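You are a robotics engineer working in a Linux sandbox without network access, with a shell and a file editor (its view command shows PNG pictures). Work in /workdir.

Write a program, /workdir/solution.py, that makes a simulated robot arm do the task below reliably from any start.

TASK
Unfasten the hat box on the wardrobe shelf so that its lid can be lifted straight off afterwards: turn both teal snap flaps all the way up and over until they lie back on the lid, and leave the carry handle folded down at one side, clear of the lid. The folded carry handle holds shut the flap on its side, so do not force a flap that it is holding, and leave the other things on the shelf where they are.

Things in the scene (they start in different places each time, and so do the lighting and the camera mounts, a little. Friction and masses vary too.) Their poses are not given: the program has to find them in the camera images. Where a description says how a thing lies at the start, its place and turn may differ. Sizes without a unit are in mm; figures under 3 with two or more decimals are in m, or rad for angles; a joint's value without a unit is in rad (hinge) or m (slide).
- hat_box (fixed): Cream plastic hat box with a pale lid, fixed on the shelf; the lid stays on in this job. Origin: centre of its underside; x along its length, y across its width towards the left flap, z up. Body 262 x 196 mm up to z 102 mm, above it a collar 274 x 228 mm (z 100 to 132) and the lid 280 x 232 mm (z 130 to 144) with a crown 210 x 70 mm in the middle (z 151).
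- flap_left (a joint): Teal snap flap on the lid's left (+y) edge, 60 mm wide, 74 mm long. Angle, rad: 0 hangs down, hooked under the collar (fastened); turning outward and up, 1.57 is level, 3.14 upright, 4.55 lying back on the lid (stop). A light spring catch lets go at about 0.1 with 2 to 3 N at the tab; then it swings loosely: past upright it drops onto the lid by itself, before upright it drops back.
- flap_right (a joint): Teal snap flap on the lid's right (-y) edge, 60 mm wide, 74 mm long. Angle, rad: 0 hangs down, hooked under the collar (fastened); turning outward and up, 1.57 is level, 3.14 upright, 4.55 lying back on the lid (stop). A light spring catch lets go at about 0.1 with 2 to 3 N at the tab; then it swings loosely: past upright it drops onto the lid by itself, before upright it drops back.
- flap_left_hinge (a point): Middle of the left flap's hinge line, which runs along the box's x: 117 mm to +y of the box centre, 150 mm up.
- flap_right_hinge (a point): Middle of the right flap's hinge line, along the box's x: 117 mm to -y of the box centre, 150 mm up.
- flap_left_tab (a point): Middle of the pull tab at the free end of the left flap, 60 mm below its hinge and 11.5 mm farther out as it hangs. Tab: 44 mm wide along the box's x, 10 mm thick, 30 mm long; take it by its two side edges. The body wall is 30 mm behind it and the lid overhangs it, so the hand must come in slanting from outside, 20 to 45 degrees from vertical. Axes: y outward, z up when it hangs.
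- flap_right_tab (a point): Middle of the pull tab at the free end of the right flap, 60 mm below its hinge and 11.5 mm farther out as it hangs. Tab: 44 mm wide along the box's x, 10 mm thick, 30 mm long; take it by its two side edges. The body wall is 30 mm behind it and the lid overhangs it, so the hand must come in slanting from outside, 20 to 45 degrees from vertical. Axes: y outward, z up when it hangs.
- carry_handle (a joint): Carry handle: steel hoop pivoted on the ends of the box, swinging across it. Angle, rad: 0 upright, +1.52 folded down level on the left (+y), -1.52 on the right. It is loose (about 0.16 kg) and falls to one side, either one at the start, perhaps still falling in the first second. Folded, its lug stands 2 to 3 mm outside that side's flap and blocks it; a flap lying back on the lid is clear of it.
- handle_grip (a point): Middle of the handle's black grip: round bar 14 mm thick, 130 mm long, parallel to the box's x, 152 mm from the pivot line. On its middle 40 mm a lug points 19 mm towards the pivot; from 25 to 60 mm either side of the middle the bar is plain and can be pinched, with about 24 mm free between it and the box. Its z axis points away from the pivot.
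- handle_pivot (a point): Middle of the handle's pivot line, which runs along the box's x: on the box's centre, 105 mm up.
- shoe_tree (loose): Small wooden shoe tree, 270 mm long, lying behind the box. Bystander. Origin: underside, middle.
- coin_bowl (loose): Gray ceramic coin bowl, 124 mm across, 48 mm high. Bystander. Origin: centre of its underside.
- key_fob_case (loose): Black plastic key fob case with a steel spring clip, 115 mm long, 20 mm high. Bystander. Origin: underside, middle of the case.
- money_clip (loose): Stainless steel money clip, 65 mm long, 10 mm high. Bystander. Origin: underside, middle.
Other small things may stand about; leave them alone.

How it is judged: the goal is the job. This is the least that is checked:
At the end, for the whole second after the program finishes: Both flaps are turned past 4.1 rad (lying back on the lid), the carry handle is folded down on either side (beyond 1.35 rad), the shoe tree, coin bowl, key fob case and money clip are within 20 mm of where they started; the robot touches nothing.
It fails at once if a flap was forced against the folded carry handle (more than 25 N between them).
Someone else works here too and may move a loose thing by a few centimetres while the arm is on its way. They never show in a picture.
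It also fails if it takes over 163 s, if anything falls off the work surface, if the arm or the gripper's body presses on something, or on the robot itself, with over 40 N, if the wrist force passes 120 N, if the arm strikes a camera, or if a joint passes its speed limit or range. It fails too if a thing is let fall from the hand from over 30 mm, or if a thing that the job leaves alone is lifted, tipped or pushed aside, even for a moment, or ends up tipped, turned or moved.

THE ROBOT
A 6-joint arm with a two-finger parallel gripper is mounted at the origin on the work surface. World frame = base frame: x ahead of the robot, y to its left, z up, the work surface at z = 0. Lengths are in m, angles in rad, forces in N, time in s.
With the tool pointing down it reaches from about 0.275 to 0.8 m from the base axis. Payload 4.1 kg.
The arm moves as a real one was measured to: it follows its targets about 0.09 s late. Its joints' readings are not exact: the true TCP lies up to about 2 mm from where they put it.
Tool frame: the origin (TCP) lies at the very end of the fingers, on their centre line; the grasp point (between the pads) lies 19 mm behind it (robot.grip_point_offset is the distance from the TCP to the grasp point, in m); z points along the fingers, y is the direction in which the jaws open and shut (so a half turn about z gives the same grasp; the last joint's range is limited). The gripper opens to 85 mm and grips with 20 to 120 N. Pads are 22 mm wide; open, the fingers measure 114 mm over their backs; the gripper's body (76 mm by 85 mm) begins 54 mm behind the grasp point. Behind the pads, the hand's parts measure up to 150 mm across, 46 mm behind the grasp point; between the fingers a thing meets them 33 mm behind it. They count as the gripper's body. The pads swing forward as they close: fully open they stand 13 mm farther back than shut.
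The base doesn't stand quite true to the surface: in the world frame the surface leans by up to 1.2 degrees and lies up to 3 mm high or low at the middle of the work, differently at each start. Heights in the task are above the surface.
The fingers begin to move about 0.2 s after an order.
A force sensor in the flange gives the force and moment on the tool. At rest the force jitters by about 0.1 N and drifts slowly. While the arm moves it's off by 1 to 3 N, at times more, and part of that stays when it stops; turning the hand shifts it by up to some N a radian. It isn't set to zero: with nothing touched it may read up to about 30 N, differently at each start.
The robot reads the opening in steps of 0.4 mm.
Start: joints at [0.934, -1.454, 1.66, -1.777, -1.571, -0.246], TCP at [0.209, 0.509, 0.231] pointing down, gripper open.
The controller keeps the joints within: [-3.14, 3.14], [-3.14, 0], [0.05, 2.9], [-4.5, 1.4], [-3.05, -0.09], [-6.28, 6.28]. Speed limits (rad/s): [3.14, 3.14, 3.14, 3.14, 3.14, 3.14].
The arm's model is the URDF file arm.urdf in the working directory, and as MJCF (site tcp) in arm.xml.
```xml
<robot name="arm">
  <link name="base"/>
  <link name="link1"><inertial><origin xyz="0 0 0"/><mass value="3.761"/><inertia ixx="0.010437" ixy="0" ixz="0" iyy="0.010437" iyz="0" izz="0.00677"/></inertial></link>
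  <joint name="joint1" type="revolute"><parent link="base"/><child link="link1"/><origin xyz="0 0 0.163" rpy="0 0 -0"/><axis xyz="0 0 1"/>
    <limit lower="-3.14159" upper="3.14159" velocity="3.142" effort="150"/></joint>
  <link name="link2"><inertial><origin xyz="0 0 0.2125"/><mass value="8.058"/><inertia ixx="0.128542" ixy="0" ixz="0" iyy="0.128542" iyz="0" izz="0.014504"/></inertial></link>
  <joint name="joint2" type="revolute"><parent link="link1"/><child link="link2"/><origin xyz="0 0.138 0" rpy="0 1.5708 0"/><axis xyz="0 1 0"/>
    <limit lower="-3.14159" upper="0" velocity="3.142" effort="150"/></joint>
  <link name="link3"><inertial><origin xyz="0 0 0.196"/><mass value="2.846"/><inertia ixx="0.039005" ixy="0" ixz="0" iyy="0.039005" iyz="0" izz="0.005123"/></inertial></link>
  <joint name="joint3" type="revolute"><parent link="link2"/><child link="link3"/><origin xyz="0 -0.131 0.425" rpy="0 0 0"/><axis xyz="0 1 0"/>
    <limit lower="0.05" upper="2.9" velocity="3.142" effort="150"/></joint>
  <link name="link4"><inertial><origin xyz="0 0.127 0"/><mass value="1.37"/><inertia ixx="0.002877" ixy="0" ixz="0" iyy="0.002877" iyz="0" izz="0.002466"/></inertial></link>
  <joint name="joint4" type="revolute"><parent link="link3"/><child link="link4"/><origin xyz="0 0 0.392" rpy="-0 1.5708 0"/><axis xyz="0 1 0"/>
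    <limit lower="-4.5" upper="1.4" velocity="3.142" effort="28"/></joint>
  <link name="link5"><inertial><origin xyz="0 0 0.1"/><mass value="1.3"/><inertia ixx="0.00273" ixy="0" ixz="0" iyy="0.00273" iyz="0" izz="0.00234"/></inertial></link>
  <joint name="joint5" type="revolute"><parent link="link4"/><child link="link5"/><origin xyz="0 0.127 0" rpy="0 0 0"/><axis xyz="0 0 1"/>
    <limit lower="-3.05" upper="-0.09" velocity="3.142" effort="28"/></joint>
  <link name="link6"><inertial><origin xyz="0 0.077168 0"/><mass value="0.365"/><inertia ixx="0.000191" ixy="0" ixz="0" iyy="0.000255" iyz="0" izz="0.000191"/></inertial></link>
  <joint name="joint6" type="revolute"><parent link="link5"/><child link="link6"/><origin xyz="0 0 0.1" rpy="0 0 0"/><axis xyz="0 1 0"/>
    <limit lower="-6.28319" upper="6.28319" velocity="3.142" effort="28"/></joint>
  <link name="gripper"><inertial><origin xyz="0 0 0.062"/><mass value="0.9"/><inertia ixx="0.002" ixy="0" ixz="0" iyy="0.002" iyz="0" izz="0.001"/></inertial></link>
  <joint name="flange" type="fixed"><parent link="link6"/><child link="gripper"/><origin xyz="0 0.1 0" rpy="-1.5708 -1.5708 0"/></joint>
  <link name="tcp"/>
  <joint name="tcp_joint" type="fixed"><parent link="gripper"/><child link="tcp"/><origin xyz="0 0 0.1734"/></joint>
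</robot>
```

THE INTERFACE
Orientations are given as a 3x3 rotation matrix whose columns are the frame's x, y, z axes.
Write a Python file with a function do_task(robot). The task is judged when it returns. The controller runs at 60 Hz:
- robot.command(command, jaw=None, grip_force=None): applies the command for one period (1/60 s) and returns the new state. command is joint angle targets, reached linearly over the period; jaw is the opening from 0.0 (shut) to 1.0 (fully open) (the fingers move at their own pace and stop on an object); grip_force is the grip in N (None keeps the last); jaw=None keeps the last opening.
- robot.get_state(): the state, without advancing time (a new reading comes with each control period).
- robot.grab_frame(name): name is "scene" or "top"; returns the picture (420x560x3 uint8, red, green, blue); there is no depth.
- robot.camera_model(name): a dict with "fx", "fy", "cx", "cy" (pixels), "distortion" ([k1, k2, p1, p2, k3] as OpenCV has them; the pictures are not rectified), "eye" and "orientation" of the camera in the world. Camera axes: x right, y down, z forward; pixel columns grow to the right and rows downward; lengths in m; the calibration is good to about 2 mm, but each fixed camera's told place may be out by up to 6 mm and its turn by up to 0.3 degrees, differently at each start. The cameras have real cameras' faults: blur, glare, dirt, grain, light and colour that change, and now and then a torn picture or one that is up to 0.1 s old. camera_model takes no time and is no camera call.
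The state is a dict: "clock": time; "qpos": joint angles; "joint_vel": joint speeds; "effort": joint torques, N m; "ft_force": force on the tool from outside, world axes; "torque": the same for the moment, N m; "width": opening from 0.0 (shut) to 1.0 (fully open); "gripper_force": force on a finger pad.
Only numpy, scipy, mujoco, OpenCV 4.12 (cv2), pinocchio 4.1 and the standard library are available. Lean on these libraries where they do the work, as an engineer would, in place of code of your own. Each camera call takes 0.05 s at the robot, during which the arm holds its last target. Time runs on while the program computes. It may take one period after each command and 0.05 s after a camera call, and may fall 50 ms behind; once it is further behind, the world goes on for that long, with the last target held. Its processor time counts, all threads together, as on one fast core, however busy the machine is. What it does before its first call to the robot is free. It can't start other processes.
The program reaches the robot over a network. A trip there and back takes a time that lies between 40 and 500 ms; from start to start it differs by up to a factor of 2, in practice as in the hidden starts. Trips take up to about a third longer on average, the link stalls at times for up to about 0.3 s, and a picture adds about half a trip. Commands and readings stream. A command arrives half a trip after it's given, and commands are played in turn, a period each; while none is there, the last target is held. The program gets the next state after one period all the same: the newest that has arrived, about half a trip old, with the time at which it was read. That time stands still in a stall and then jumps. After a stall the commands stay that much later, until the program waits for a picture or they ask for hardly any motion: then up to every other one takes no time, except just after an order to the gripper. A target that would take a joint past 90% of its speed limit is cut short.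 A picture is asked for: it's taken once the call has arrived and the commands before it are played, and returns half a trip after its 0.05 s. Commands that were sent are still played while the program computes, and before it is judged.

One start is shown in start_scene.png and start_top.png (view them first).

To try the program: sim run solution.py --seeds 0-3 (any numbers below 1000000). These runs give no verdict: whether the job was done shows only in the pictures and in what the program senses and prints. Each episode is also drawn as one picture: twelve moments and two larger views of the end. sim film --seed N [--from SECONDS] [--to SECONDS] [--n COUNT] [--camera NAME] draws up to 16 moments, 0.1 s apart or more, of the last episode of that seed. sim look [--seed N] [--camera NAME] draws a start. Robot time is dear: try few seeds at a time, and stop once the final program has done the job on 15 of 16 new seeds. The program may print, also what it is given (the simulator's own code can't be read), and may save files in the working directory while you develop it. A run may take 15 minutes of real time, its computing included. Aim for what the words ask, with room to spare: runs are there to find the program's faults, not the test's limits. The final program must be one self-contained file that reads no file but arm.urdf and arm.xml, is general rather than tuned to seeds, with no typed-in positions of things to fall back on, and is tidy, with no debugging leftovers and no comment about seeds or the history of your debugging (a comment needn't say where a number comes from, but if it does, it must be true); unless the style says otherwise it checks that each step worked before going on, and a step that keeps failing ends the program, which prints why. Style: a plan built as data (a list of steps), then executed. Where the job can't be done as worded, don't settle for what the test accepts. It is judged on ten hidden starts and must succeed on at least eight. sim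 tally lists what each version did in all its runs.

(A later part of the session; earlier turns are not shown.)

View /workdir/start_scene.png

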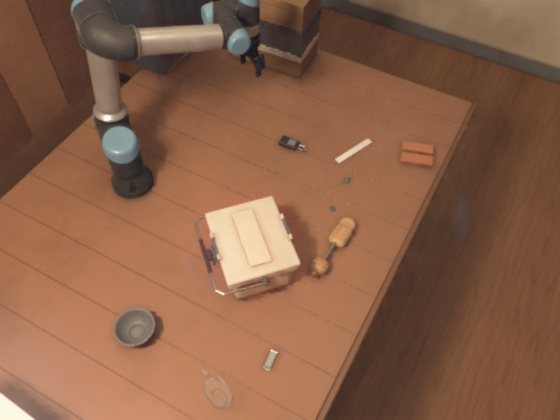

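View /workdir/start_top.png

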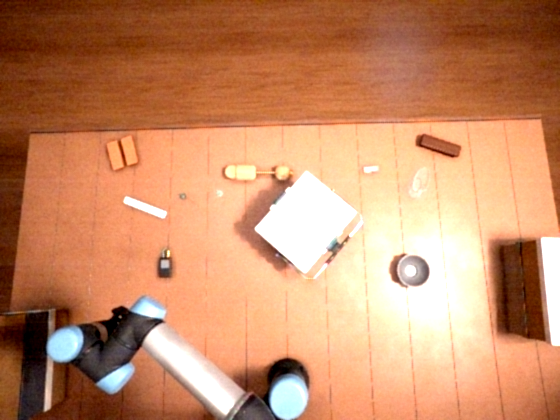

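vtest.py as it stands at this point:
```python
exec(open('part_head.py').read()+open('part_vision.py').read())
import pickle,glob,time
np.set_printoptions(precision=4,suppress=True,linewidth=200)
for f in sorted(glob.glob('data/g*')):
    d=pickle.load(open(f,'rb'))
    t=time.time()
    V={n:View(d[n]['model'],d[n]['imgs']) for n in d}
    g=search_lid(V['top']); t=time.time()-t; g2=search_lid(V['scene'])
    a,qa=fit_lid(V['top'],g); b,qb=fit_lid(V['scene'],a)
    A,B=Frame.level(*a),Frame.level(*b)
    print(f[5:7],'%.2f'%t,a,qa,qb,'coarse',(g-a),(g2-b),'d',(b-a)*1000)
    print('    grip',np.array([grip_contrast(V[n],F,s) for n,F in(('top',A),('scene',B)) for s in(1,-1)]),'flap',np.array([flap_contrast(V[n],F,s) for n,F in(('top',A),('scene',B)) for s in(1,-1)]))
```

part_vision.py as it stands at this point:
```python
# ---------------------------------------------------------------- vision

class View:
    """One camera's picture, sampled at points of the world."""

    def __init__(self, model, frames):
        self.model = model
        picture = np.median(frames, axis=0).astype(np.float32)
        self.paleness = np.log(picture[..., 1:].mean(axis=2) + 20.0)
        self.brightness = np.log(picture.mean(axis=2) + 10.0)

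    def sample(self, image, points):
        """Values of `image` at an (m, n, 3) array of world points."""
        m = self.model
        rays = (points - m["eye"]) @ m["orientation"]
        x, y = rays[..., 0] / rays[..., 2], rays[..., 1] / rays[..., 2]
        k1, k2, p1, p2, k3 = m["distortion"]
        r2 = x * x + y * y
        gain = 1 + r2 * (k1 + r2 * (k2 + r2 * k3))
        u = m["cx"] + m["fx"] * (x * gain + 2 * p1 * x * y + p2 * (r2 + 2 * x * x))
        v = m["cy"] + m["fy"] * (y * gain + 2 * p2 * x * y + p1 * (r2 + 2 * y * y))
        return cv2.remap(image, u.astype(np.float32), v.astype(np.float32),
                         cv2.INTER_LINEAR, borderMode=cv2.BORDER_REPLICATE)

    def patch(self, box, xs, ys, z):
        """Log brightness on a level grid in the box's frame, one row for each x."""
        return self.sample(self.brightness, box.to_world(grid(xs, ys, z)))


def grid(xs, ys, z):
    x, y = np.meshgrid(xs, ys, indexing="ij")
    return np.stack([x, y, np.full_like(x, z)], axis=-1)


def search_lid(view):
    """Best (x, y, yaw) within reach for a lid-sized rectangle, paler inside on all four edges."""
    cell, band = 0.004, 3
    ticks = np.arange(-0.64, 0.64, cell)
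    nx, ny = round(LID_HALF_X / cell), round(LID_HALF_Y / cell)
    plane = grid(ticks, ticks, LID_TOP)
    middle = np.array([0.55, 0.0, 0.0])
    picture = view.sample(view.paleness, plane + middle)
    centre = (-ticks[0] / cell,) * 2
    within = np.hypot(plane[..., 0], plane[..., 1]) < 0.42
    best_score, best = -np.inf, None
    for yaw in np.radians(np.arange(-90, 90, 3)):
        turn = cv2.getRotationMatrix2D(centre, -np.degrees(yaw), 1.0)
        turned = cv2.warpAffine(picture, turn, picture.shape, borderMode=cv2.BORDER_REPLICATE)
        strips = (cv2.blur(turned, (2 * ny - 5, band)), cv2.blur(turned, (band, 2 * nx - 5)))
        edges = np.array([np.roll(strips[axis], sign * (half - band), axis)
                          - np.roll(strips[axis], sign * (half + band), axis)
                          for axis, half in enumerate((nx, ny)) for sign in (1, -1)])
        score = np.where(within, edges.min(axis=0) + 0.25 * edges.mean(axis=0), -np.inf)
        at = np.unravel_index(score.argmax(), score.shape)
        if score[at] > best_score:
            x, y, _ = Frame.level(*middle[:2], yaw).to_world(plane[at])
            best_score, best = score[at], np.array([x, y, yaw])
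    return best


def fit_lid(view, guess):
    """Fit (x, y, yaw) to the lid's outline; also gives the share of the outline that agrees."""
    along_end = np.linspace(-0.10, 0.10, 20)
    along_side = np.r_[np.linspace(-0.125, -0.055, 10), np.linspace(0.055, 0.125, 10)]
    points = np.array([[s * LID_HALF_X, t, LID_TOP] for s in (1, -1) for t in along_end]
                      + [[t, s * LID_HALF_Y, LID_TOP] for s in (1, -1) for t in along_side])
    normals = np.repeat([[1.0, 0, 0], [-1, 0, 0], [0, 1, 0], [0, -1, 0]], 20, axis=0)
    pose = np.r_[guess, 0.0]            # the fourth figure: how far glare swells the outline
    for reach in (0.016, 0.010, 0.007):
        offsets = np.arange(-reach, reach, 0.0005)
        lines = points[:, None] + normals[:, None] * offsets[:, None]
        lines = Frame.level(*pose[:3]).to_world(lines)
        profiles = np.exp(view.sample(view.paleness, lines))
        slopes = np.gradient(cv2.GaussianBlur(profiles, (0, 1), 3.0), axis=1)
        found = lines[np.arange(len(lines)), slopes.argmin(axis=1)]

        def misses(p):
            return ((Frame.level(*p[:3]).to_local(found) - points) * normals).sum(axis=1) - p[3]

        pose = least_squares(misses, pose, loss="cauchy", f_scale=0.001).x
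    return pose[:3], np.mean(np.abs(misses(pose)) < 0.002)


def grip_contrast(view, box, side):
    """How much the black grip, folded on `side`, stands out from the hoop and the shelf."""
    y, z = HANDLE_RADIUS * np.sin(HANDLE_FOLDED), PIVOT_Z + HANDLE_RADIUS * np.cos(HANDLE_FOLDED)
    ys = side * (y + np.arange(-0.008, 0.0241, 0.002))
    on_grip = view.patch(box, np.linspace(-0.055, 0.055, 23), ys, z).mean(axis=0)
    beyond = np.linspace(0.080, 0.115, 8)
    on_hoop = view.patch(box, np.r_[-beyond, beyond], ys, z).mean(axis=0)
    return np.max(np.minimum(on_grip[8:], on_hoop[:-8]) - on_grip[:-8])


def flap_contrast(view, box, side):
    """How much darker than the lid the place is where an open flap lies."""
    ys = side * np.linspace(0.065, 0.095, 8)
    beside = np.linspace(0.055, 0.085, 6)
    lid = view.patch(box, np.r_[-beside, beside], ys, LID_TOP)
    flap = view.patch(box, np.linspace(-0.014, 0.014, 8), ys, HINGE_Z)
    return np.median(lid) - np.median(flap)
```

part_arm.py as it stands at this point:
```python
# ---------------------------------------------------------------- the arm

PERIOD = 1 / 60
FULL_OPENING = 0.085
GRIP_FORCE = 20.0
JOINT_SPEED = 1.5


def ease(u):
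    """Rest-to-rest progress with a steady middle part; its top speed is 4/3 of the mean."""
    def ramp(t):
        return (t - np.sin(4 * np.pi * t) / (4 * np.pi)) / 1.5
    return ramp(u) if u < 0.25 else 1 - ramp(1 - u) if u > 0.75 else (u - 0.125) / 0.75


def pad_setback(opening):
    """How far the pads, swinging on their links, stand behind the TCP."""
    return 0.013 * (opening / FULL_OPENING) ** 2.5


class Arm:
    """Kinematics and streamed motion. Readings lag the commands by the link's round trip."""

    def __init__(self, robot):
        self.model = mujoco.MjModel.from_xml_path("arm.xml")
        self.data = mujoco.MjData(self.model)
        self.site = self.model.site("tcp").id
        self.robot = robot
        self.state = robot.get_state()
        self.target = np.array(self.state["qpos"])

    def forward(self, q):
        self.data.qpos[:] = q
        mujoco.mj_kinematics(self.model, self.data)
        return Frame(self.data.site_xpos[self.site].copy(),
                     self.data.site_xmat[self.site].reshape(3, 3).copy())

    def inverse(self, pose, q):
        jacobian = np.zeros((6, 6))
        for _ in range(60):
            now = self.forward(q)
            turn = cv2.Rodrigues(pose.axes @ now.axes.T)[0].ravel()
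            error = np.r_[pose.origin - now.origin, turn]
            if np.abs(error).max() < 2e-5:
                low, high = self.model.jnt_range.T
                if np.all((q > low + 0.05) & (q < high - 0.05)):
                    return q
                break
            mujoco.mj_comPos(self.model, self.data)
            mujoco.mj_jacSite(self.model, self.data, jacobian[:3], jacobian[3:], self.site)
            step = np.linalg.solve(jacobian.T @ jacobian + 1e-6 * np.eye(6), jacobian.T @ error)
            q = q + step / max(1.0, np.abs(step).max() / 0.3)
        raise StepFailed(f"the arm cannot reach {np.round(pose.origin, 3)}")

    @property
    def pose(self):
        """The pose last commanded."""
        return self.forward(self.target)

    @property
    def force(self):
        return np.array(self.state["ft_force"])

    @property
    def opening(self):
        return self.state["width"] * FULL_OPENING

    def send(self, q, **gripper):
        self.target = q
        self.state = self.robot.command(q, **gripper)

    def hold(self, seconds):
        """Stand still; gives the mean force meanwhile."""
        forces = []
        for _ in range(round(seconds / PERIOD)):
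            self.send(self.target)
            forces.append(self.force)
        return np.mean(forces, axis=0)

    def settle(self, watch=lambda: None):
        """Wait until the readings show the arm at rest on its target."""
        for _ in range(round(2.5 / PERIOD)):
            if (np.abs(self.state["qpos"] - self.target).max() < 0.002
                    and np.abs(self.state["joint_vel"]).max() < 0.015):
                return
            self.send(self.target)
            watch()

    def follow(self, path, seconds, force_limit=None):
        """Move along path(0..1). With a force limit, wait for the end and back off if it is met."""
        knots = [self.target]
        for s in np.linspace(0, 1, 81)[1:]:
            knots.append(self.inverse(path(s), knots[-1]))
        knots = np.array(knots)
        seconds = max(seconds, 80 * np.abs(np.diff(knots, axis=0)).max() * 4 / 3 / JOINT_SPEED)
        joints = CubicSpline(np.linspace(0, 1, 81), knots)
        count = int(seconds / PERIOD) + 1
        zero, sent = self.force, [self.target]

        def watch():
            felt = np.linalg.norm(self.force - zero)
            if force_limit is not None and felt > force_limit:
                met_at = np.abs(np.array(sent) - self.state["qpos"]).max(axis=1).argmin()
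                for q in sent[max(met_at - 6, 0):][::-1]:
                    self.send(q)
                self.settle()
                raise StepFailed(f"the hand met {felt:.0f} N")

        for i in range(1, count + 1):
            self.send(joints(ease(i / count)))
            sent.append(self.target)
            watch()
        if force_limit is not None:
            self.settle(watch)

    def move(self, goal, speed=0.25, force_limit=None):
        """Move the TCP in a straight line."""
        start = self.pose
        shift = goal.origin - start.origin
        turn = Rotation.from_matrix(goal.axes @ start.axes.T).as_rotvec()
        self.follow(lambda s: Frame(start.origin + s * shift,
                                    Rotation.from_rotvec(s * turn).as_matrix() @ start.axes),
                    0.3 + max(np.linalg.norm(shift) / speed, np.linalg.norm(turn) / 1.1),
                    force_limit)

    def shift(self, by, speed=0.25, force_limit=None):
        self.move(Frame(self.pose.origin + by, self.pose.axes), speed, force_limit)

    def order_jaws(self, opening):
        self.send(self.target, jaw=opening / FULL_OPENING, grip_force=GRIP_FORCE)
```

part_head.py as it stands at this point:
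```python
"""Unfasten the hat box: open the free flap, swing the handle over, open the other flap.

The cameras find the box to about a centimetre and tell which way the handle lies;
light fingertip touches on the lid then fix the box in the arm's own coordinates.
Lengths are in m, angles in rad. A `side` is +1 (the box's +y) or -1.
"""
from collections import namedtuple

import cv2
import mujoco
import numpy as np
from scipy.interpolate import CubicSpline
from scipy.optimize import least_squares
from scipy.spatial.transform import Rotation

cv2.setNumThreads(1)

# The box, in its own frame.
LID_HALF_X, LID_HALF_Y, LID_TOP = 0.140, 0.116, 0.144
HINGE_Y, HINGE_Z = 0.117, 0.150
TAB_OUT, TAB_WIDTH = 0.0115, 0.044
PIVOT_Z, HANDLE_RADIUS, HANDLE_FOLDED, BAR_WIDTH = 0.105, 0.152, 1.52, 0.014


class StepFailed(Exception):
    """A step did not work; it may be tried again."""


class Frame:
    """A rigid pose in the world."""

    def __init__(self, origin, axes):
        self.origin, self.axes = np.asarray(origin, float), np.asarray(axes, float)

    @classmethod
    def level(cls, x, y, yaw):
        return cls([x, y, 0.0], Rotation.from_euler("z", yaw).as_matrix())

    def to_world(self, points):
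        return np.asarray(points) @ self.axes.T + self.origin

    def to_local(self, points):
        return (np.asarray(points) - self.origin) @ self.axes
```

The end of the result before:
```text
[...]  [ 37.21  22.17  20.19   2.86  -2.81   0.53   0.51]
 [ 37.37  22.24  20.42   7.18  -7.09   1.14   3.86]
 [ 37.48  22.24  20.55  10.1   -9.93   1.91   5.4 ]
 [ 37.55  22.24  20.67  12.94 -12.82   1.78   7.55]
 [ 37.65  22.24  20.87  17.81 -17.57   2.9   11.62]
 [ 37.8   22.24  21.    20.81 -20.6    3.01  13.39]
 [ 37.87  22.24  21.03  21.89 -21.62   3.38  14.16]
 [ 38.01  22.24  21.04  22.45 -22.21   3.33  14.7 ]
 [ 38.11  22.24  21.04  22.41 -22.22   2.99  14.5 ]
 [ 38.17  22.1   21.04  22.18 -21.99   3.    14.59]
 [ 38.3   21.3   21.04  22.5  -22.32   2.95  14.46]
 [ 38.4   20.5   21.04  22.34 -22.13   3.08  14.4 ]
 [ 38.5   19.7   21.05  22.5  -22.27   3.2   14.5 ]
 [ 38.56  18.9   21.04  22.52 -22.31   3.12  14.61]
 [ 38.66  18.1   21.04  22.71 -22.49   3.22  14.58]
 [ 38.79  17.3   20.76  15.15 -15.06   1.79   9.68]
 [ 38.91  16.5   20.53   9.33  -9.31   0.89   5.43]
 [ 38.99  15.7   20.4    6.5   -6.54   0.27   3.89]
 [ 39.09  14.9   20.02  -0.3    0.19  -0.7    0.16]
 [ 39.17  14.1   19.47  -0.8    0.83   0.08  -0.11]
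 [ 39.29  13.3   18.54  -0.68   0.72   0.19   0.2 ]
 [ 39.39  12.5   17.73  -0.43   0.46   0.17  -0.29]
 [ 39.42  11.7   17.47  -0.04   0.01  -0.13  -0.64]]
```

```bash
cd /workdir; python3 - <<'E'
s=open('part_vision.py').read()
s=s.replace("""    on_grip = view.patch(box, np.linspace(-0.055, 0.055, 23), ys, z).mean(axis=0)
    beyond = np.linspace(0.080, 0.115, 8)
    on_hoop = view.patch(box, np.r_[-beyond, beyond], ys, z).mean(axis=0)
""","""    plain, beyond = np.linspace(0.030, 0.058, 8), np.linspace(0.078, 0.110, 8)
    on_grip = view.patch(box, np.r_[-plain, plain], ys, z).mean(axis=0)
    on_hoop = view.patch(box, np.r_[-beyond, beyond], ys, z).mean(axis=0)
""")
s=s.replace('''# ---------------------------------------------------------------- vision
''','''# ---------------------------------------------------------------- vision

CAMERA_TRUST = {"top": 1.0, "scene": 0.5}

Sighting = namedtuple("Sighting", "box handle_side open_flaps")

''')
s+='''def interpret(views):
    """Where the box stands, which side its handle is folded on and which flaps lie open."""
    guesses = [search_lid(view) for view in views.values()]
    fits = max(({name: fit_lid(view, guess) for name, view in views.items()} for guess in guesses),
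               key=lambda fit: sum(share for _, share in fit.values()))
    names = [name for name, (_, share) in fits.items() if share > 0.55]
    if not names:
        raise StepFailed("neither camera shows the lid's outline")
    poses = [fits[name][0] for name in names]
    weights = [CAMERA_TRUST[name] * fits[name][1] ** 2 for name in names]
    pose = np.average(poses, axis=0, weights=weights)

    def seen(contrast, side):
        return np.average([contrast(view, Frame.level(*fits[name][0] if name in names else pose), side)
                           for name, view in views.items()],
                          weights=[CAMERA_TRUST[name] for name in views])

    lead = seen(grip_contrast, 1) - seen(grip_contrast, -1)
    if abs(lead) < 0.06:
        raise StepFailed("the pictures do not show which side the handle is folded on")
    return Sighting(Frame.level(*pose), int(np.sign(lead)),
                    {side for side in (1, -1) if seen(flap_contrast, side) > 0.15})


'''
s=s.replace('''    def seen(contrast, side):
        return np.average([contrast(view, Frame.level(*fits[name][0] if name in names else pose), side)
                           for name, view in views.items()],
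''','''    boxes = {name: Frame.level(*(fits[name][0] if name in names else pose)) for name in views}

    def seen(contrast, side):
        return np.average([contrast(views[name], boxes[name], side) for name in views],
''').replace("weights=weights)\n\n    boxes","weights=weights)\n    boxes")
open('part_vision.py','w').write(s)

s=open('part_arm.py').read()
s=s.replace('''                met_at = np.abs(np.array(sent) - self.state["qpos"]).max(axis=1).argmin()
                for q in sent[max(met_at - 6, 0):][::-1]:
''','''                for q in reversed(sent):
''').replace("wait for the end and back off if it is met","wait for the end; if it is met, go back")
s=s.replace('''"""Move along path(0..1). With a force limit, wait for the end; if it is met, go back."""''','''"""Move along path(0..1); if a force limit is given and met, go back the same way."""''')
s+='''    def jaws(self, opening):
        """Move the jaws and wait until they arrive or stop on something; gives the opening."""
        self.order_jaws(opening)
        start = last = self.opening
        since = self.state["clock"]
        for _ in range(round(3.0 / PERIOD)):
            self.send(self.target)
            if abs(self.opening - last) > 0.0006:
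                last, since = self.opening, self.state["clock"]
            stopped = last != start and self.state["clock"] - since > 0.4
            if stopped or abs(self.opening - opening) < 0.0015:
                break
        return self.opening

    def touch(self, direction, reach, lead):
        """Feel along `direction`; gives the TCP's place at contact and steps back from it.

        The command is never more than `lead` ahead of the newest reading, which bounds
        the force however late the readings come.
        """
        self.settle()
        zero, start, sent = self.hold(0.15), self.pose, 0.0
        for _ in range(round(20.0 / PERIOD)):
            place = self.forward(self.state["qpos"]).origin
            reached = (place - start.origin) @ direction
            felt = (zero - self.force) @ direction > TOUCH_FORCE
            if felt or reached > reach:
                break
            sent = max(sent, min(sent + 0.008 * PERIOD, reached + lead))
            self.send(self.inverse(Frame(start.origin + sent * direction, start.axes), self.target))
        self.shift(-0.008 * direction)
        if not felt:
            raise StepFailed("the fingertips felt nothing where the lid should be")
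        return place


'''
s=s.replace("GRIP_FORCE = 20.0\n","GRIP_FORCE = 20.0\nTOUCH_FORCE = 6.0\nPAD_HALF_WIDTH = 0.011\n")
open('part_arm.py','w').write(s)
E
cat > part_job.py <<'E'
# ---------------------------------------------------------------- the job

TRAVEL_Z = 0.215            # fingertips this high pass over the box and its open flaps
PINCH_DEPTH = 0.010         # how far the fingertips reach past the middle of what they pinch
TAB_PINCH = 0.066           # from the hinge along the flap; keeps the pads off its shoulders
FLAP_LEAN, FLAP_LET_GO = 0.70, 4.35
BAR_PINCH_X = -0.046
HANDLE_LEAN, HANDLE_LET_GO = 1.0, 1.49
APPROACH_FORCE, SWING_FORCE = 20.0, 60.0
MAX_FAILURES = 3
LAST_STEP_START = 138.0     # s; a step begun later might not end in the time allowed

Step = namedtuple("Step", "name action args", defaults=[()])


class Job:
    """What is known about the box, and the steps that work on it. Each step checks itself."""

    def __init__(self, robot):
        self.arm = Arm(robot)
        self.home = self.arm.pose
        self.sighting = None
        self.box = None
        self.box_felt = False

    def hand(self, point, lean=0.0, jaws_along_x=True, ahead=0.0):
        """Tool pose leaning towards the box's +y, its TCP `ahead` of a point in the box's frame."""
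        z = np.array([0.0, -np.sin(lean), -np.cos(lean)])
        along = np.array([1.0, 0.0, 0.0])
        x, y = (np.cross(along, z), along) if jaws_along_x else (along, np.cross(z, along))
        return Frame(self.box.to_world(point + ahead * z), self.box.axes @ np.c_[x, y, z])

    def on_tab(self, side, angle):
        """Tool pose pinching a flap's tab; the hand comes upright as the flap goes over."""
        y = HINGE_Y + TAB_PINCH * np.sin(angle) + TAB_OUT * np.cos(angle)
        z = HINGE_Z - TAB_PINCH * np.cos(angle) + TAB_OUT * np.sin(angle)
        return self.hand([0.0, side * y, z], side * FLAP_LEAN * (1 - angle / FLAP_LET_GO),
                         ahead=PINCH_DEPTH + pad_setback(TAB_WIDTH))

    def on_bar(self, angle):
        """Tool pose pinching the handle's grip, pointing nearly at the pivot to clear the lid."""
        point = [BAR_PINCH_X, HANDLE_RADIUS * np.sin(angle), PIVOT_Z + HANDLE_RADIUS * np.cos(angle)]
        return self.hand(point, HANDLE_LEAN * np.sin(angle), jaws_along_x=False, ahead=PINCH_DEPTH)

    def travel(self, goal, height=TRAVEL_Z):
        """Go to `goal` by rising, crossing at `height` and coming down."""
        for pose in (self.arm.pose, goal):
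            x, y, z = pose.origin
            if z < height or pose is goal:
                self.arm.move(Frame([x, y, max(z, height)], pose.axes))
        if goal.origin[2] < height:
            self.arm.move(goal, speed=0.15)

    def look(self):
        arm = self.arm
        if np.linalg.norm(arm.pose.origin - self.home.origin) > 0.01:
            self.travel(self.home)
        views = {name: View(arm.robot.camera_model(name),
                            [arm.robot.grab_frame(name) for _ in range(3)]) for name in CAMERA_TRUST}
        arm.hold(PERIOD)
        self.sighting = interpret(views)
        if not self.box_felt:
            self.box = self.sighting.box

    def feel_top(self):
        """Touch the lid by each hinge, for the box's height and its lean across its width."""
        self.arm.jaws(0.0)
        found = []
        for side, above, height in ((1, 0.014, TRAVEL_Z), (-1, 0.007, 0.175)):
            lid = self.box.to_local(found[0])[2] if found else LID_TOP
            self.travel(self.hand([0.0, side * 0.072, lid + above]), height)
            found.append(self.arm.touch(-self.box.axes[:, 2], 2 * above, lead=0.0018))
        left, right = self.box.to_local(found)
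        roll = np.arctan2(left[2] - right[2], left[1] - right[1])
        if abs(roll) > np.radians(2.5):
            raise StepFailed("the lid does not feel level")
        axes = self.box.axes @ Rotation.from_euler("x", roll).as_matrix()
        self.box = Frame(np.mean(found, axis=0) - LID_TOP * axes[:, 2], axes)

    def feel_edge(self, axis, sign, across):
        """Touch an edge of the lid with the pads' sides and move the box's frame to suit."""
        standoff = 0.022
        expected = sign * ((LID_HALF_X, LID_HALF_Y)[axis] + PAD_HALF_WIDTH)
        point = np.array([across, across, LID_TOP - 0.009])
        point[axis] = expected + sign * standoff
        self.travel(self.hand(point, jaws_along_x=axis == 1), 0.180)
        place = self.arm.touch(-sign * self.box.axes[:, axis], 2 * standoff, lead=0.003)
        error = self.box.to_local(place)[axis] - expected
        if abs(error) > standoff - 0.001:
            raise StepFailed("the lid's edge is not where the cameras put it")
        self.box = Frame(self.box.origin + error * self.box.axes[:, axis], self.box.axes)

    def swing(self, what, width, gap, path, seconds):
        """Pinch a part `width` thick at path(0), take it along the path and let go."""
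        arm, start = self.arm, path(0.0)
        arm.order_jaws(gap)
        self.travel(Frame(start.origin - 0.055 * start.axes[:, 2], start.axes))
        if abs(arm.jaws(gap) - gap) > 0.003:
            raise StepFailed("the jaws did not open")
        try:
            arm.move(start, 0.05, APPROACH_FORCE)
            if abs(arm.jaws(0.0) - width) > 0.004:
                raise StepFailed(f"the jaws shut to {1000 * arm.opening:.0f} mm, not on the {what}")
            arm.follow(path, seconds, SWING_FORCE)
            if abs(arm.opening - width) > 0.004:
                raise StepFailed(f"the {what} slipped out of the jaws")
        finally:
            arm.jaws(gap)
            arm.shift(-0.045 * arm.pose.axes[:, 2], 0.08)

    def open_flap(self, side):
        self.box_felt = True
        self.swing("tab", TAB_WIDTH, 0.064, lambda s: self.on_tab(side, s * FLAP_LET_GO), 7.5)

    def move_handle(self, to_side):
        def path(s):
            return self.on_bar(to_side * (s * (HANDLE_FOLDED + HANDLE_LET_GO) - HANDLE_FOLDED))
        self.swing("grip", BAR_WIDTH, 0.032, path, 7.0)

    def confirm(self):
        self.look()
        if len(self.sighting.open_flaps) < 2:
            raise StepFailed("the pictures do not show both flaps lying back on the lid")


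def build_plan(job):
    """The steps still needed, given what the cameras last saw."""
    held, free = job.sighting.handle_side, -job.sighting.handle_side
    plan = []
    if not job.box_felt:
        plan += [Step("feel the lid's top", job.feel_top),
                 Step("feel the lid's end", job.feel_edge, (0, -1, free * 0.065)),
                 Step("feel the lid's side", job.feel_edge, (1, free, -0.080))]
    if free not in job.sighting.open_flaps:
        plan += [Step("open the free flap", job.open_flap, (free,))]
    if held not in job.sighting.open_flaps:
        plan += [Step("swing the handle over", job.move_handle, (free,)),
                 Step("open the flap it held", job.open_flap, (held,))]
    return plan + [Step("check the result", job.confirm)]


def do_task(robot):
    job = Job(robot)
    job.arm.hold(1.3)       # the handle may still be falling
    for _ in range(MAX_FAILURES):
        name = "look at the box"
        try:
            job.look()
            for name, action, args in build_plan(job):
                if job.arm.state["clock"] > LAST_STEP_START:
                    print(f"Stopped: no time left to {name}.")
                    return
                print(f"{job.arm.state['clock']:5.1f} s  {name}")
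                action(*args)
        except StepFailed as reason:
            print(f"Could not {name}: {reason}.")
        else:
            print("Done: both flaps lie back on the lid and the handle is folded down.")
            return
    print(f"Stopped after {MAX_FAILURES} failed tries.")
E
cat > dev_tail.py <<'E'

import pickle
_do=do_task
_int=interpret
_D={'log':[],'looks':[],'marks':[]}
def interpret(views):
    r=None
    try:
        r=_int(views); return r
    finally:
        for n,v in views.items():
            if r is not None:
                o=r.box; p,q=fit_lid(v,[*o.origin[:2],np.arctan2(o.axes[1,0],o.axes[0,0])]); F=Frame.level(*p)
                print('   ',n,np.round(p,4),q,'grip',np.round([grip_contrast(v,F,s) for s in(1,-1)],2),'flap',np.round([flap_contrast(v,F,s) for s in(1,-1)],2))
_sw=Job.swing
def swing(self,what,*a):
    if not _D['marks']: print('    felt box',np.round(self.box.origin,4),'vs seen',np.round(1000*self.sighting.box.to_local(self.box.origin),1),'roll',np.round(np.degrees(self.box.axes[2,1]),2))
    _D['marks'].append((what,len(_D['log']))); _D['box']=(self.box.origin,self.box.axes)
    _sw(self,what,*a)
Job.swing=swing
class Spy:
    def __init__(s,r): s.r=r
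    def __getattr__(s,n): return getattr(s.r,n)
    def command(s,q,**k):
        t=s.r.command(q,**k); _D['log'].append(np.r_[t['clock'],t['qpos'],t['ft_force'],t['width'],t['gripper_force']]); return t
    def grab_frame(s,n):
        f=s.r.grab_frame(n); _D['looks'].append((n,s.r.camera_model(n),f)); return f
def do_task(robot):
    try: _do(Spy(robot))
    finally:
        k='data/r%06d.pkl'%int(robot.camera_model('top')['eye'][0]*1e6); print(k); pickle.dump(_D,open(k,'wb'))
E
cat > build.sh <<'E'
cat part_head.py part_vision.py part_arm.py part_job.py > solution.py; cat solution.py dev_tail.py > dev.py
E
sh build.sh
cat > ktest.py <<'E'
from solution import *
import glob,pickle
np.set_printoptions(precision=2,suppress=True,linewidth=200)
for f in sorted(glob.glob('data/g*')):
    d=pickle.load(open(f,'rb')); V={n:View(d[n]['model'],d[n]['imgs']) for n in d}; s=interpret(V)
    out=[]
    for n in V:
        p,q=fit_lid(V[n],[*s.box.origin[:2],np.arctan2(s.box.axes[1,0],s.box.axes[0,0])]); out+=[grip_contrast(V[n],Frame.level(*p),k) for k in(1,-1)]
    print(f,s.box.origin,s.handle_side,s.open_flaps,np.array(out))
class Fake:
    def __init__(s): s.q=np.array([0.934,-1.454,1.66,-1.777,-1.571,-0.246]); s.Q=[]; s.w=1
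    def get_state(s): return dict(qpos=s.q,joint_vel=np.zeros(6),ft_force=np.zeros(3),clock=len(s.Q)/60,width=s.w)
    def command(s,q,jaw=None,grip_force=None):
        s.q=q; s.Q.append(q)
        if jaw is not None: s.w=jaw if jaw>0 else (.044 if s.w>.5 else .014)/.085
        return s.get_state()
for x in(.45,.65):
  for y in(-.18,.18):
    for yaw in(-.8,0,.8):
        r=Fake(); j=Job(r); j.box=Frame.level(x,y,yaw)
        try:
            j.open_flap(1); j.move_handle(1); j.open_flap(-1); j.travel(j.home); Q=np.array(r.Q)
            print(x,y,yaw,Q.min(0),Q.max(0),len(Q)//60,np.abs(np.diff(Q,axis=0)).max()*60)
        except StepFailed as e: print(x,y,yaw,e)
E
python3 ktest.py
```

```text
data/g0_368891.pkl [0.59 0.08 0.  ] -1 set() [-0.03  0.21  0.03  0.49]
data/g1_351674.pkl [ 0.62 -0.03  0.  ] 1 set() [0.51 0.11 1.16 0.05]
data/g2_363262.pkl [0.52 0.09 0.  ] 1 set() [ 0.08 -0.02  0.67 -0.06]
data/g3_341416.pkl [ 0.52 -0.05  0.  ] -1 set() [-0.    0.11  0.01  0.98]
data/g4_355747.pkl [0.49 0.14 0.  ] -1 set() [0.02 0.33 0.   0.33]
data/g5_363135.pkl [0.57 0.11 0.  ] 1 set() [0.23 0.01 0.77 0.  ]
data/g6_328885.pkl [0.54 0.15 0.  ] -1 set() [-0.03 -0.   -0.    1.18]
data/g7_402629.pkl [ 0.55 -0.12  0.  ] 1 set() [ 0.29  0.45  1.4  -0.02]
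data/gx_341105.pkl [ 0.51 -0.07  0.  ] -1 set() [0.02 0.36 0.07 0.18]
0.45 -0.18 -0.8 [-1.61 -2.    1.07 -2.29 -2.25 -2.29] [ 0.93 -0.86  2.22 -0.89 -0.89  1.09] 53 1.4954586999456554
0.45 -0.18 0 [-1.16 -1.95  1.03 -2.52 -2.55 -2.73] [ 0.93 -0.86  2.34 -0.74 -1.17  0.4 ] 55 1.2652744647433751
0.45 -0.18 0.8 the arm cannot reach [ 0.54 -0.32  0.21]
0.45 0.18 -0.8 the arm cannot reach [0.54 0.33 0.13]
0.45 0.18 0 [-0.82 -1.89  1.12 -2.29 -2.26 -2.31] [ 0.93 -0.89  2.22 -0.92 -0.91  1.07] 51 1.4934298943308022
0.45 0.18 0.8 [-0.38 -1.94  0.98 -2.54 -2.56 -2.74] [ 0.99 -0.83  2.36 -0.72 -1.18  0.34] 52 1.359496211476272
0.65 -0.18 -0.8 the arm cannot reach [ 0.73 -0.04  0.22]
0.65 -0.18 0 the arm cannot reach [ 0.61 -0.34  0.21]
0.65 -0.18 0.8 the arm cannot reach [ 0.68 -0.23  0.21]
0.65 0.18 -0.8 the arm cannot reach [0.62 0.34 0.22]
0.65 0.18 0 [-0.59 -1.52  0.34 -2.31 -2.35 -2.11] [ 0.93 -0.5   1.76 -0.68 -0.75  0.92] 56 0.8920070233109678
0.65 0.18 0.8 the arm cannot reach [0.69 0.1  0.21]
```

```bash
cd /workdir; python3 - <<'E'
s=open('part_vision.py').read()
s=s.replace("self.brightness = np.log(picture.mean(axis=2) + 10.0)","self.redness = np.log(picture[..., 0] + 10.0)   # low on the black grip and the teal flaps")
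s=s.replace("self.brightness","self.redness").replace("Log brightness on","Log of the red channel on")
s=s.replace("return np.max(np.minimum(on_grip[8:], on_hoop[:-8]) - on_grip[:-8])","return max(np.max(np.minimum(on_grip[8:], on_hoop[:-8]) - on_grip[:-8]), 0.0)")
s=s.replace('''def flap_contrast(''','''def handle_vote(view, box, side):
    """From -1 to 1: how surely the handle lies on `side`, whatever the exposure."""
    here, there = grip_contrast(view, box, side), grip_contrast(view, box, -side)
    return (here - there) / (here + there + 0.08)


def flap_contrast(''')
s=s.replace('''    lead = seen(grip_contrast, 1) - seen(grip_contrast, -1)
    if abs(lead) < 0.06:''','''    vote = seen(handle_vote, 1)
    if abs(vote) < 0.12:''').replace("np.sign(lead)","np.sign(vote)")
s=s.replace("def seen(contrast, side)","def seen(measure, side)").replace("[contrast(views","[measure(views")
open('part_vision.py','w').write(s)

s=open('part_job.py').read()
s=s.replace("FLAP_LEAN, FLAP_LET_GO = 0.70, 4.35","FLAP_LEANS = (0.70, 0.58, 0.45)             # of the hand, from vertical; best first\nFLAP_LET_GO = 4.35")
s=s.replace("HANDLE_LEAN, HANDLE_LET_GO = 1.0, 1.49","HANDLE_LEANS = (0.90, 0.75, 0.60, 0.45)\nHANDLE_LET_GO = 1.49\nSTANDOFF = 0.050            # the hand comes in and leaves this far along its own axis")
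s=s.replace("def on_tab(self, side, angle)","def on_tab(self, side, angle, lean)").replace("side * FLAP_LEAN *","side * lean *")
s=s.replace("def on_bar(self, angle)","def on_bar(self, angle, lean)").replace("HANDLE_LEAN * np.sin","lean * np.sin").replace("pointing nearly at the pivot to clear the lid","leaning with it to keep clear of the lid")
a=s.index("    def swing("); b=s.index("    def confirm")
s=s[:a]+'''    def choose_lean(self, path, leans):
        """The first lean with which the arm reaches all of the path and the ways in and out."""
        for lean in leans:
            poses = [path(s, lean) for s in np.linspace(0, 1, 9)]
            ends = [backed_off(poses[0]), backed_off(poses[-1])]
            if self.arm.reaches(poses + ends + [raised(pose, TRAVEL_Z) for pose in ends]):
                return lean
        raise StepFailed("it is out of the arm's reach")

    def swing(self, what, width, gap, path, leans, seconds):
        """Pinch a part `width` thick at the path's start, take it along the path and let go."""
        arm, lean = self.arm, self.choose_lean(path, leans)
        start = path(0.0, lean)
        arm.order_jaws(gap)
        self.travel(backed_off(start))
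        if abs(arm.jaws(gap) - gap) > 0.003:
            raise StepFailed("the jaws did not open")
        arm.move(start, 0.05, APPROACH_FORCE)
        try:
            if abs(arm.jaws(0.0) - width) > 0.004:
                raise StepFailed(f"the jaws shut to {1000 * arm.opening:.0f} mm, not on the {what}")
            arm.follow(lambda s: path(s, lean), seconds, SWING_FORCE)
            if abs(arm.opening - width) > 0.004:
                raise StepFailed(f"the {what} slipped out of the jaws")
        finally:
            arm.jaws(gap)
            arm.move(backed_off(arm.pose), 0.08)

    def open_flap(self, side):
        def path(s, lean):
            return self.on_tab(side, s * FLAP_LET_GO, lean)
        self.swing("tab", TAB_WIDTH, 0.064, path, FLAP_LEANS, 7.5)

    def move_handle(self, to_side):
        def path(s, lean):
            return self.on_bar(to_side * (s * (HANDLE_FOLDED + HANDLE_LET_GO) - HANDLE_FOLDED), lean)
        self.swing("grip", BAR_WIDTH, 0.032, path, HANDLE_LEANS, 7.0)

'''+s[b:]
s=s.replace('''class Job:''','''def backed_off(pose):
    return Frame(pose.origin - STANDOFF * pose.axes[:, 2], pose.axes)


def raised(pose, height):
    return Frame([*pose.origin[:2], max(pose.origin[2], height)], pose.axes)


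class Job:''')
a=s.index("        for pose in (self.arm.pose, goal)"); b=s.index("        if goal.origin[2] < height")
s=s[:a]+'''        if self.arm.pose.origin[2] < height - 0.001:
            self.arm.move(raised(self.arm.pose, height))
        self.arm.move(raised(goal, height))
'''+s[b:]
s=s.replace('''        self.box = Frame(self.box.origin + error * self.box.axes[:, axis], self.box.axes)
''','''        self.box = Frame(self.box.origin + error * self.box.axes[:, axis], self.box.axes)

    def feel_end_and_side(self, free_side):
        self.feel_edge(0, -1, free_side * 0.065)
        self.feel_edge(1, free_side, -0.080)
        self.box_felt = True
''').replace('''                 Step("feel the lid's end", job.feel_edge, (0, -1, free * 0.065)),
                 Step("feel the lid's side", job.feel_edge, (1, free, -0.080))]''','''                 Step("feel the lid's end and side", job.feel_end_and_side, (free,))]''')
open('part_job.py','w').write(s)
s=open('part_arm.py').read()
s=s.replace('''    @property
    def pose(self)''','''    def reaches(self, poses):
        """Whether every pose can be taken with the elbow still well bent."""
        try:
            return all(self.inverse(pose, self.target)[2] > 0.35 for pose in poses)
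        except StepFailed:
            return False

    @property
    def pose(self)''')
open('part_arm.py','w').write(s)
s=open('ktest.py').read()
s=s[:s.index("for x in(.45")]+'''
_c=Job.choose_lean
def c(self,*a):
    l=_c(self,*a); L.append(l); return l
Job.choose_lean=c
for rad in(.47,.58,.64):
  for b in(-.25,):
    for dy in(-.8,-.6,-.4,0,.4,.6,.8):
        x,y,yaw=rad*np.cos(b),rad*np.sin(b),b+dy; L=[]
        r=Fake(); j=Job(r); j.box=Frame.level(x,y,yaw)
        try:
            j.open_flap(1); j.move_handle(1); j.open_flap(-1); j.travel(j.home); Q=np.array(r.Q)
            print(rad,dy,L,Q.min(0),Q.max(0),len(Q)//60,np.abs(np.diff(Q,axis=0)).max()*60)
        except StepFailed as e: print(rad,dy,L,e)
'''
open('ktest.py','w').write(s)
E
sh build.sh; python3 ktest.py
```

```text
data/g0_368891.pkl [0.59 0.08 0.  ] -1 set() [0.04 0.28 0.   0.52]
data/g1_351674.pkl [ 0.62 -0.03  0.  ] 1 set() [0.52 0.08 0.93 0.07]
data/g2_363262.pkl [0.52 0.09 0.  ] 1 set() [0.15 0.   0.62 0.  ]
data/g3_341416.pkl [ 0.52 -0.05  0.  ] -1 set() [0.06 0.1  0.01 0.88]
data/g4_355747.pkl [0.49 0.14 0.  ] -1 set() [0.05 0.32 0.   0.47]
data/g5_363135.pkl [0.57 0.11 0.  ] 1 set() [0.34 0.06 0.68 0.  ]
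data/g6_328885.pkl [0.54 0.15 0.  ] -1 set() [0.06 0.05 0.02 0.87]
data/g7_402629.pkl [ 0.55 -0.12  0.  ] 1 set() [0.43 0.45 1.53 0.  ]
data/gx_341105.pkl [ 0.51 -0.07  0.  ] -1 set() [0.04 0.44 0.05 0.22]
0.47 -0.8 [0.7, 0.9, 0.7] [-1.74 -2.13  0.71 -2.25 -2.08 -2.07] [ 0.93 -0.72  2.56 -0.72 -0.85  1.21] 54 1.4802448316232386
0.47 -0.6 [0.7, 0.9, 0.7] [-1.59 -2.    0.97 -2.24 -2.13 -2.2 ] [ 0.93 -0.84  2.38 -0.88 -0.9   1.12] 53 1.4950051484308835
0.47 -0.4 [0.7, 0.9, 0.7] [-1.46 -1.95  1.2  -2.25 -2.19 -2.32] [ 0.93 -0.97  2.24 -1.03 -0.96  1.02] 53 1.4985201398453096
0.47 0 [0.7, 0.9, 0.7] [-1.24 -1.93  1.57 -2.3  -2.35 -2.55] [ 0.93 -1.21  2.23 -1.05 -1.09  0.74] 53 1.4950401751203357
0.47 0.4 [0.7, 0.9, 0.7] [-1.03 -1.97  1.14 -2.49 -2.46 -2.75] [ 0.93 -0.95  2.34 -0.86 -1.18  0.31] 53 1.3119164567458008
0.47 0.6 [0.7, 0.9, 0.7] [-0.93 -2.06  0.91 -2.77 -2.47 -2.84] [ 0.93 -0.83  2.52 -0.75 -1.21 -0.01] 54 1.1575842710253736
0.47 0.8 [0.7, 0.9, 0.7] [-0.83 -2.2   0.66 -3.16 -2.42 -2.93] [ 0.93 -0.71  2.72 -0.63 -1.23 -0.25] 54 1.286372515030667
0.58 -0.8 [0.58, 0.6, 0.7] [-1.18 -1.88  0.44 -2.41 -1.94 -1.72] [ 0.93 -0.63  2.38 -0.87 -0.87  1.05] 57 0.8313356487932344
0.58 -0.6 [0.7, 0.75, 0.7] [-1.25 -1.82  0.55 -2.29 -2.07 -1.94] [ 0.93 -0.67  2.24 -0.84 -0.87  1.  ] 55 0.9540322001258206
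0.58 -0.4 [0.7, 0.9, 0.7] [-1.25 -1.82  0.76 -2.3  -2.22 -2.12] [ 0.93 -0.73  2.02 -0.88 -0.83  0.97] 54 1.1991352030432756
0.58 0 [0.7, 0.9, 0.7] [-1.09 -1.8   1.31 -2.35 -2.38 -2.42] [ 0.93 -1.03  2.   -1.04 -0.99  0.64] 53 1.4435641621277893
0.58 0.4 [0.7, 0.9, 0.7] [-0.93 -1.78  0.67 -2.5  -2.47 -2.67] [ 0.93 -0.7   2.13 -0.69 -1.15  0.12] 54 1.1585823588796218
0.58 0.6 [0.7, 0.75, 0.7] [-0.83 -1.77  0.46 -2.77 -2.29 -2.78] [ 0.93 -0.63  2.29 -0.69 -1.2  -0.25] 55 1.0358669092839312
0.58 0.8 [0.7, 0.6, 0.58] [-0.74 -1.82  0.36 -3.04 -2.16 -2.84] [ 0.93 -0.6   2.42 -0.75 -1.29 -0.25] 56 1.2415404745383274
0.64 -0.8 [] it is out of the arm's reach
0.64 -0.6 [0.45, 0.45, 0.7] [-1.04 -1.76  0.57 -2.25 -1.91 -1.82] [ 0.93 -0.7   2.07 -1.13 -0.88  0.82] 55 1.111586993472713
0.64 -0.4 [0.7, 0.75, 0.7] [-1.1  -1.76  0.55 -2.26 -2.14 -2.03] [ 0.93 -0.66  1.97 -0.94 -0.89  0.84] 55 0.9212417377335891
0.64 0 [0.7, 0.9, 0.7] [-1.03 -1.75  1.13 -2.33 -2.4  -2.37] [ 0.93 -0.92  1.96 -1.01 -0.95  0.6 ] 54 1.3244659839333635
0.64 0.4 [0.7, 0.75, 0.7] [-0.86 -1.73  0.44 -2.46 -2.32 -2.63] [ 0.93 -0.62  1.96 -0.74 -1.14 -0.05] 56 0.9130980739204375
0.64 0.6 [0.7, 0.45, 0.45] [-0.75 -1.72  0.51 -2.74 -2.23 -2.65] [ 0.93 -0.69  2.09 -1.01 -1.32 -0.25] 54 0.9777954557062829
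0.64 0.8 [0.7] it is out of the arm's reach
```

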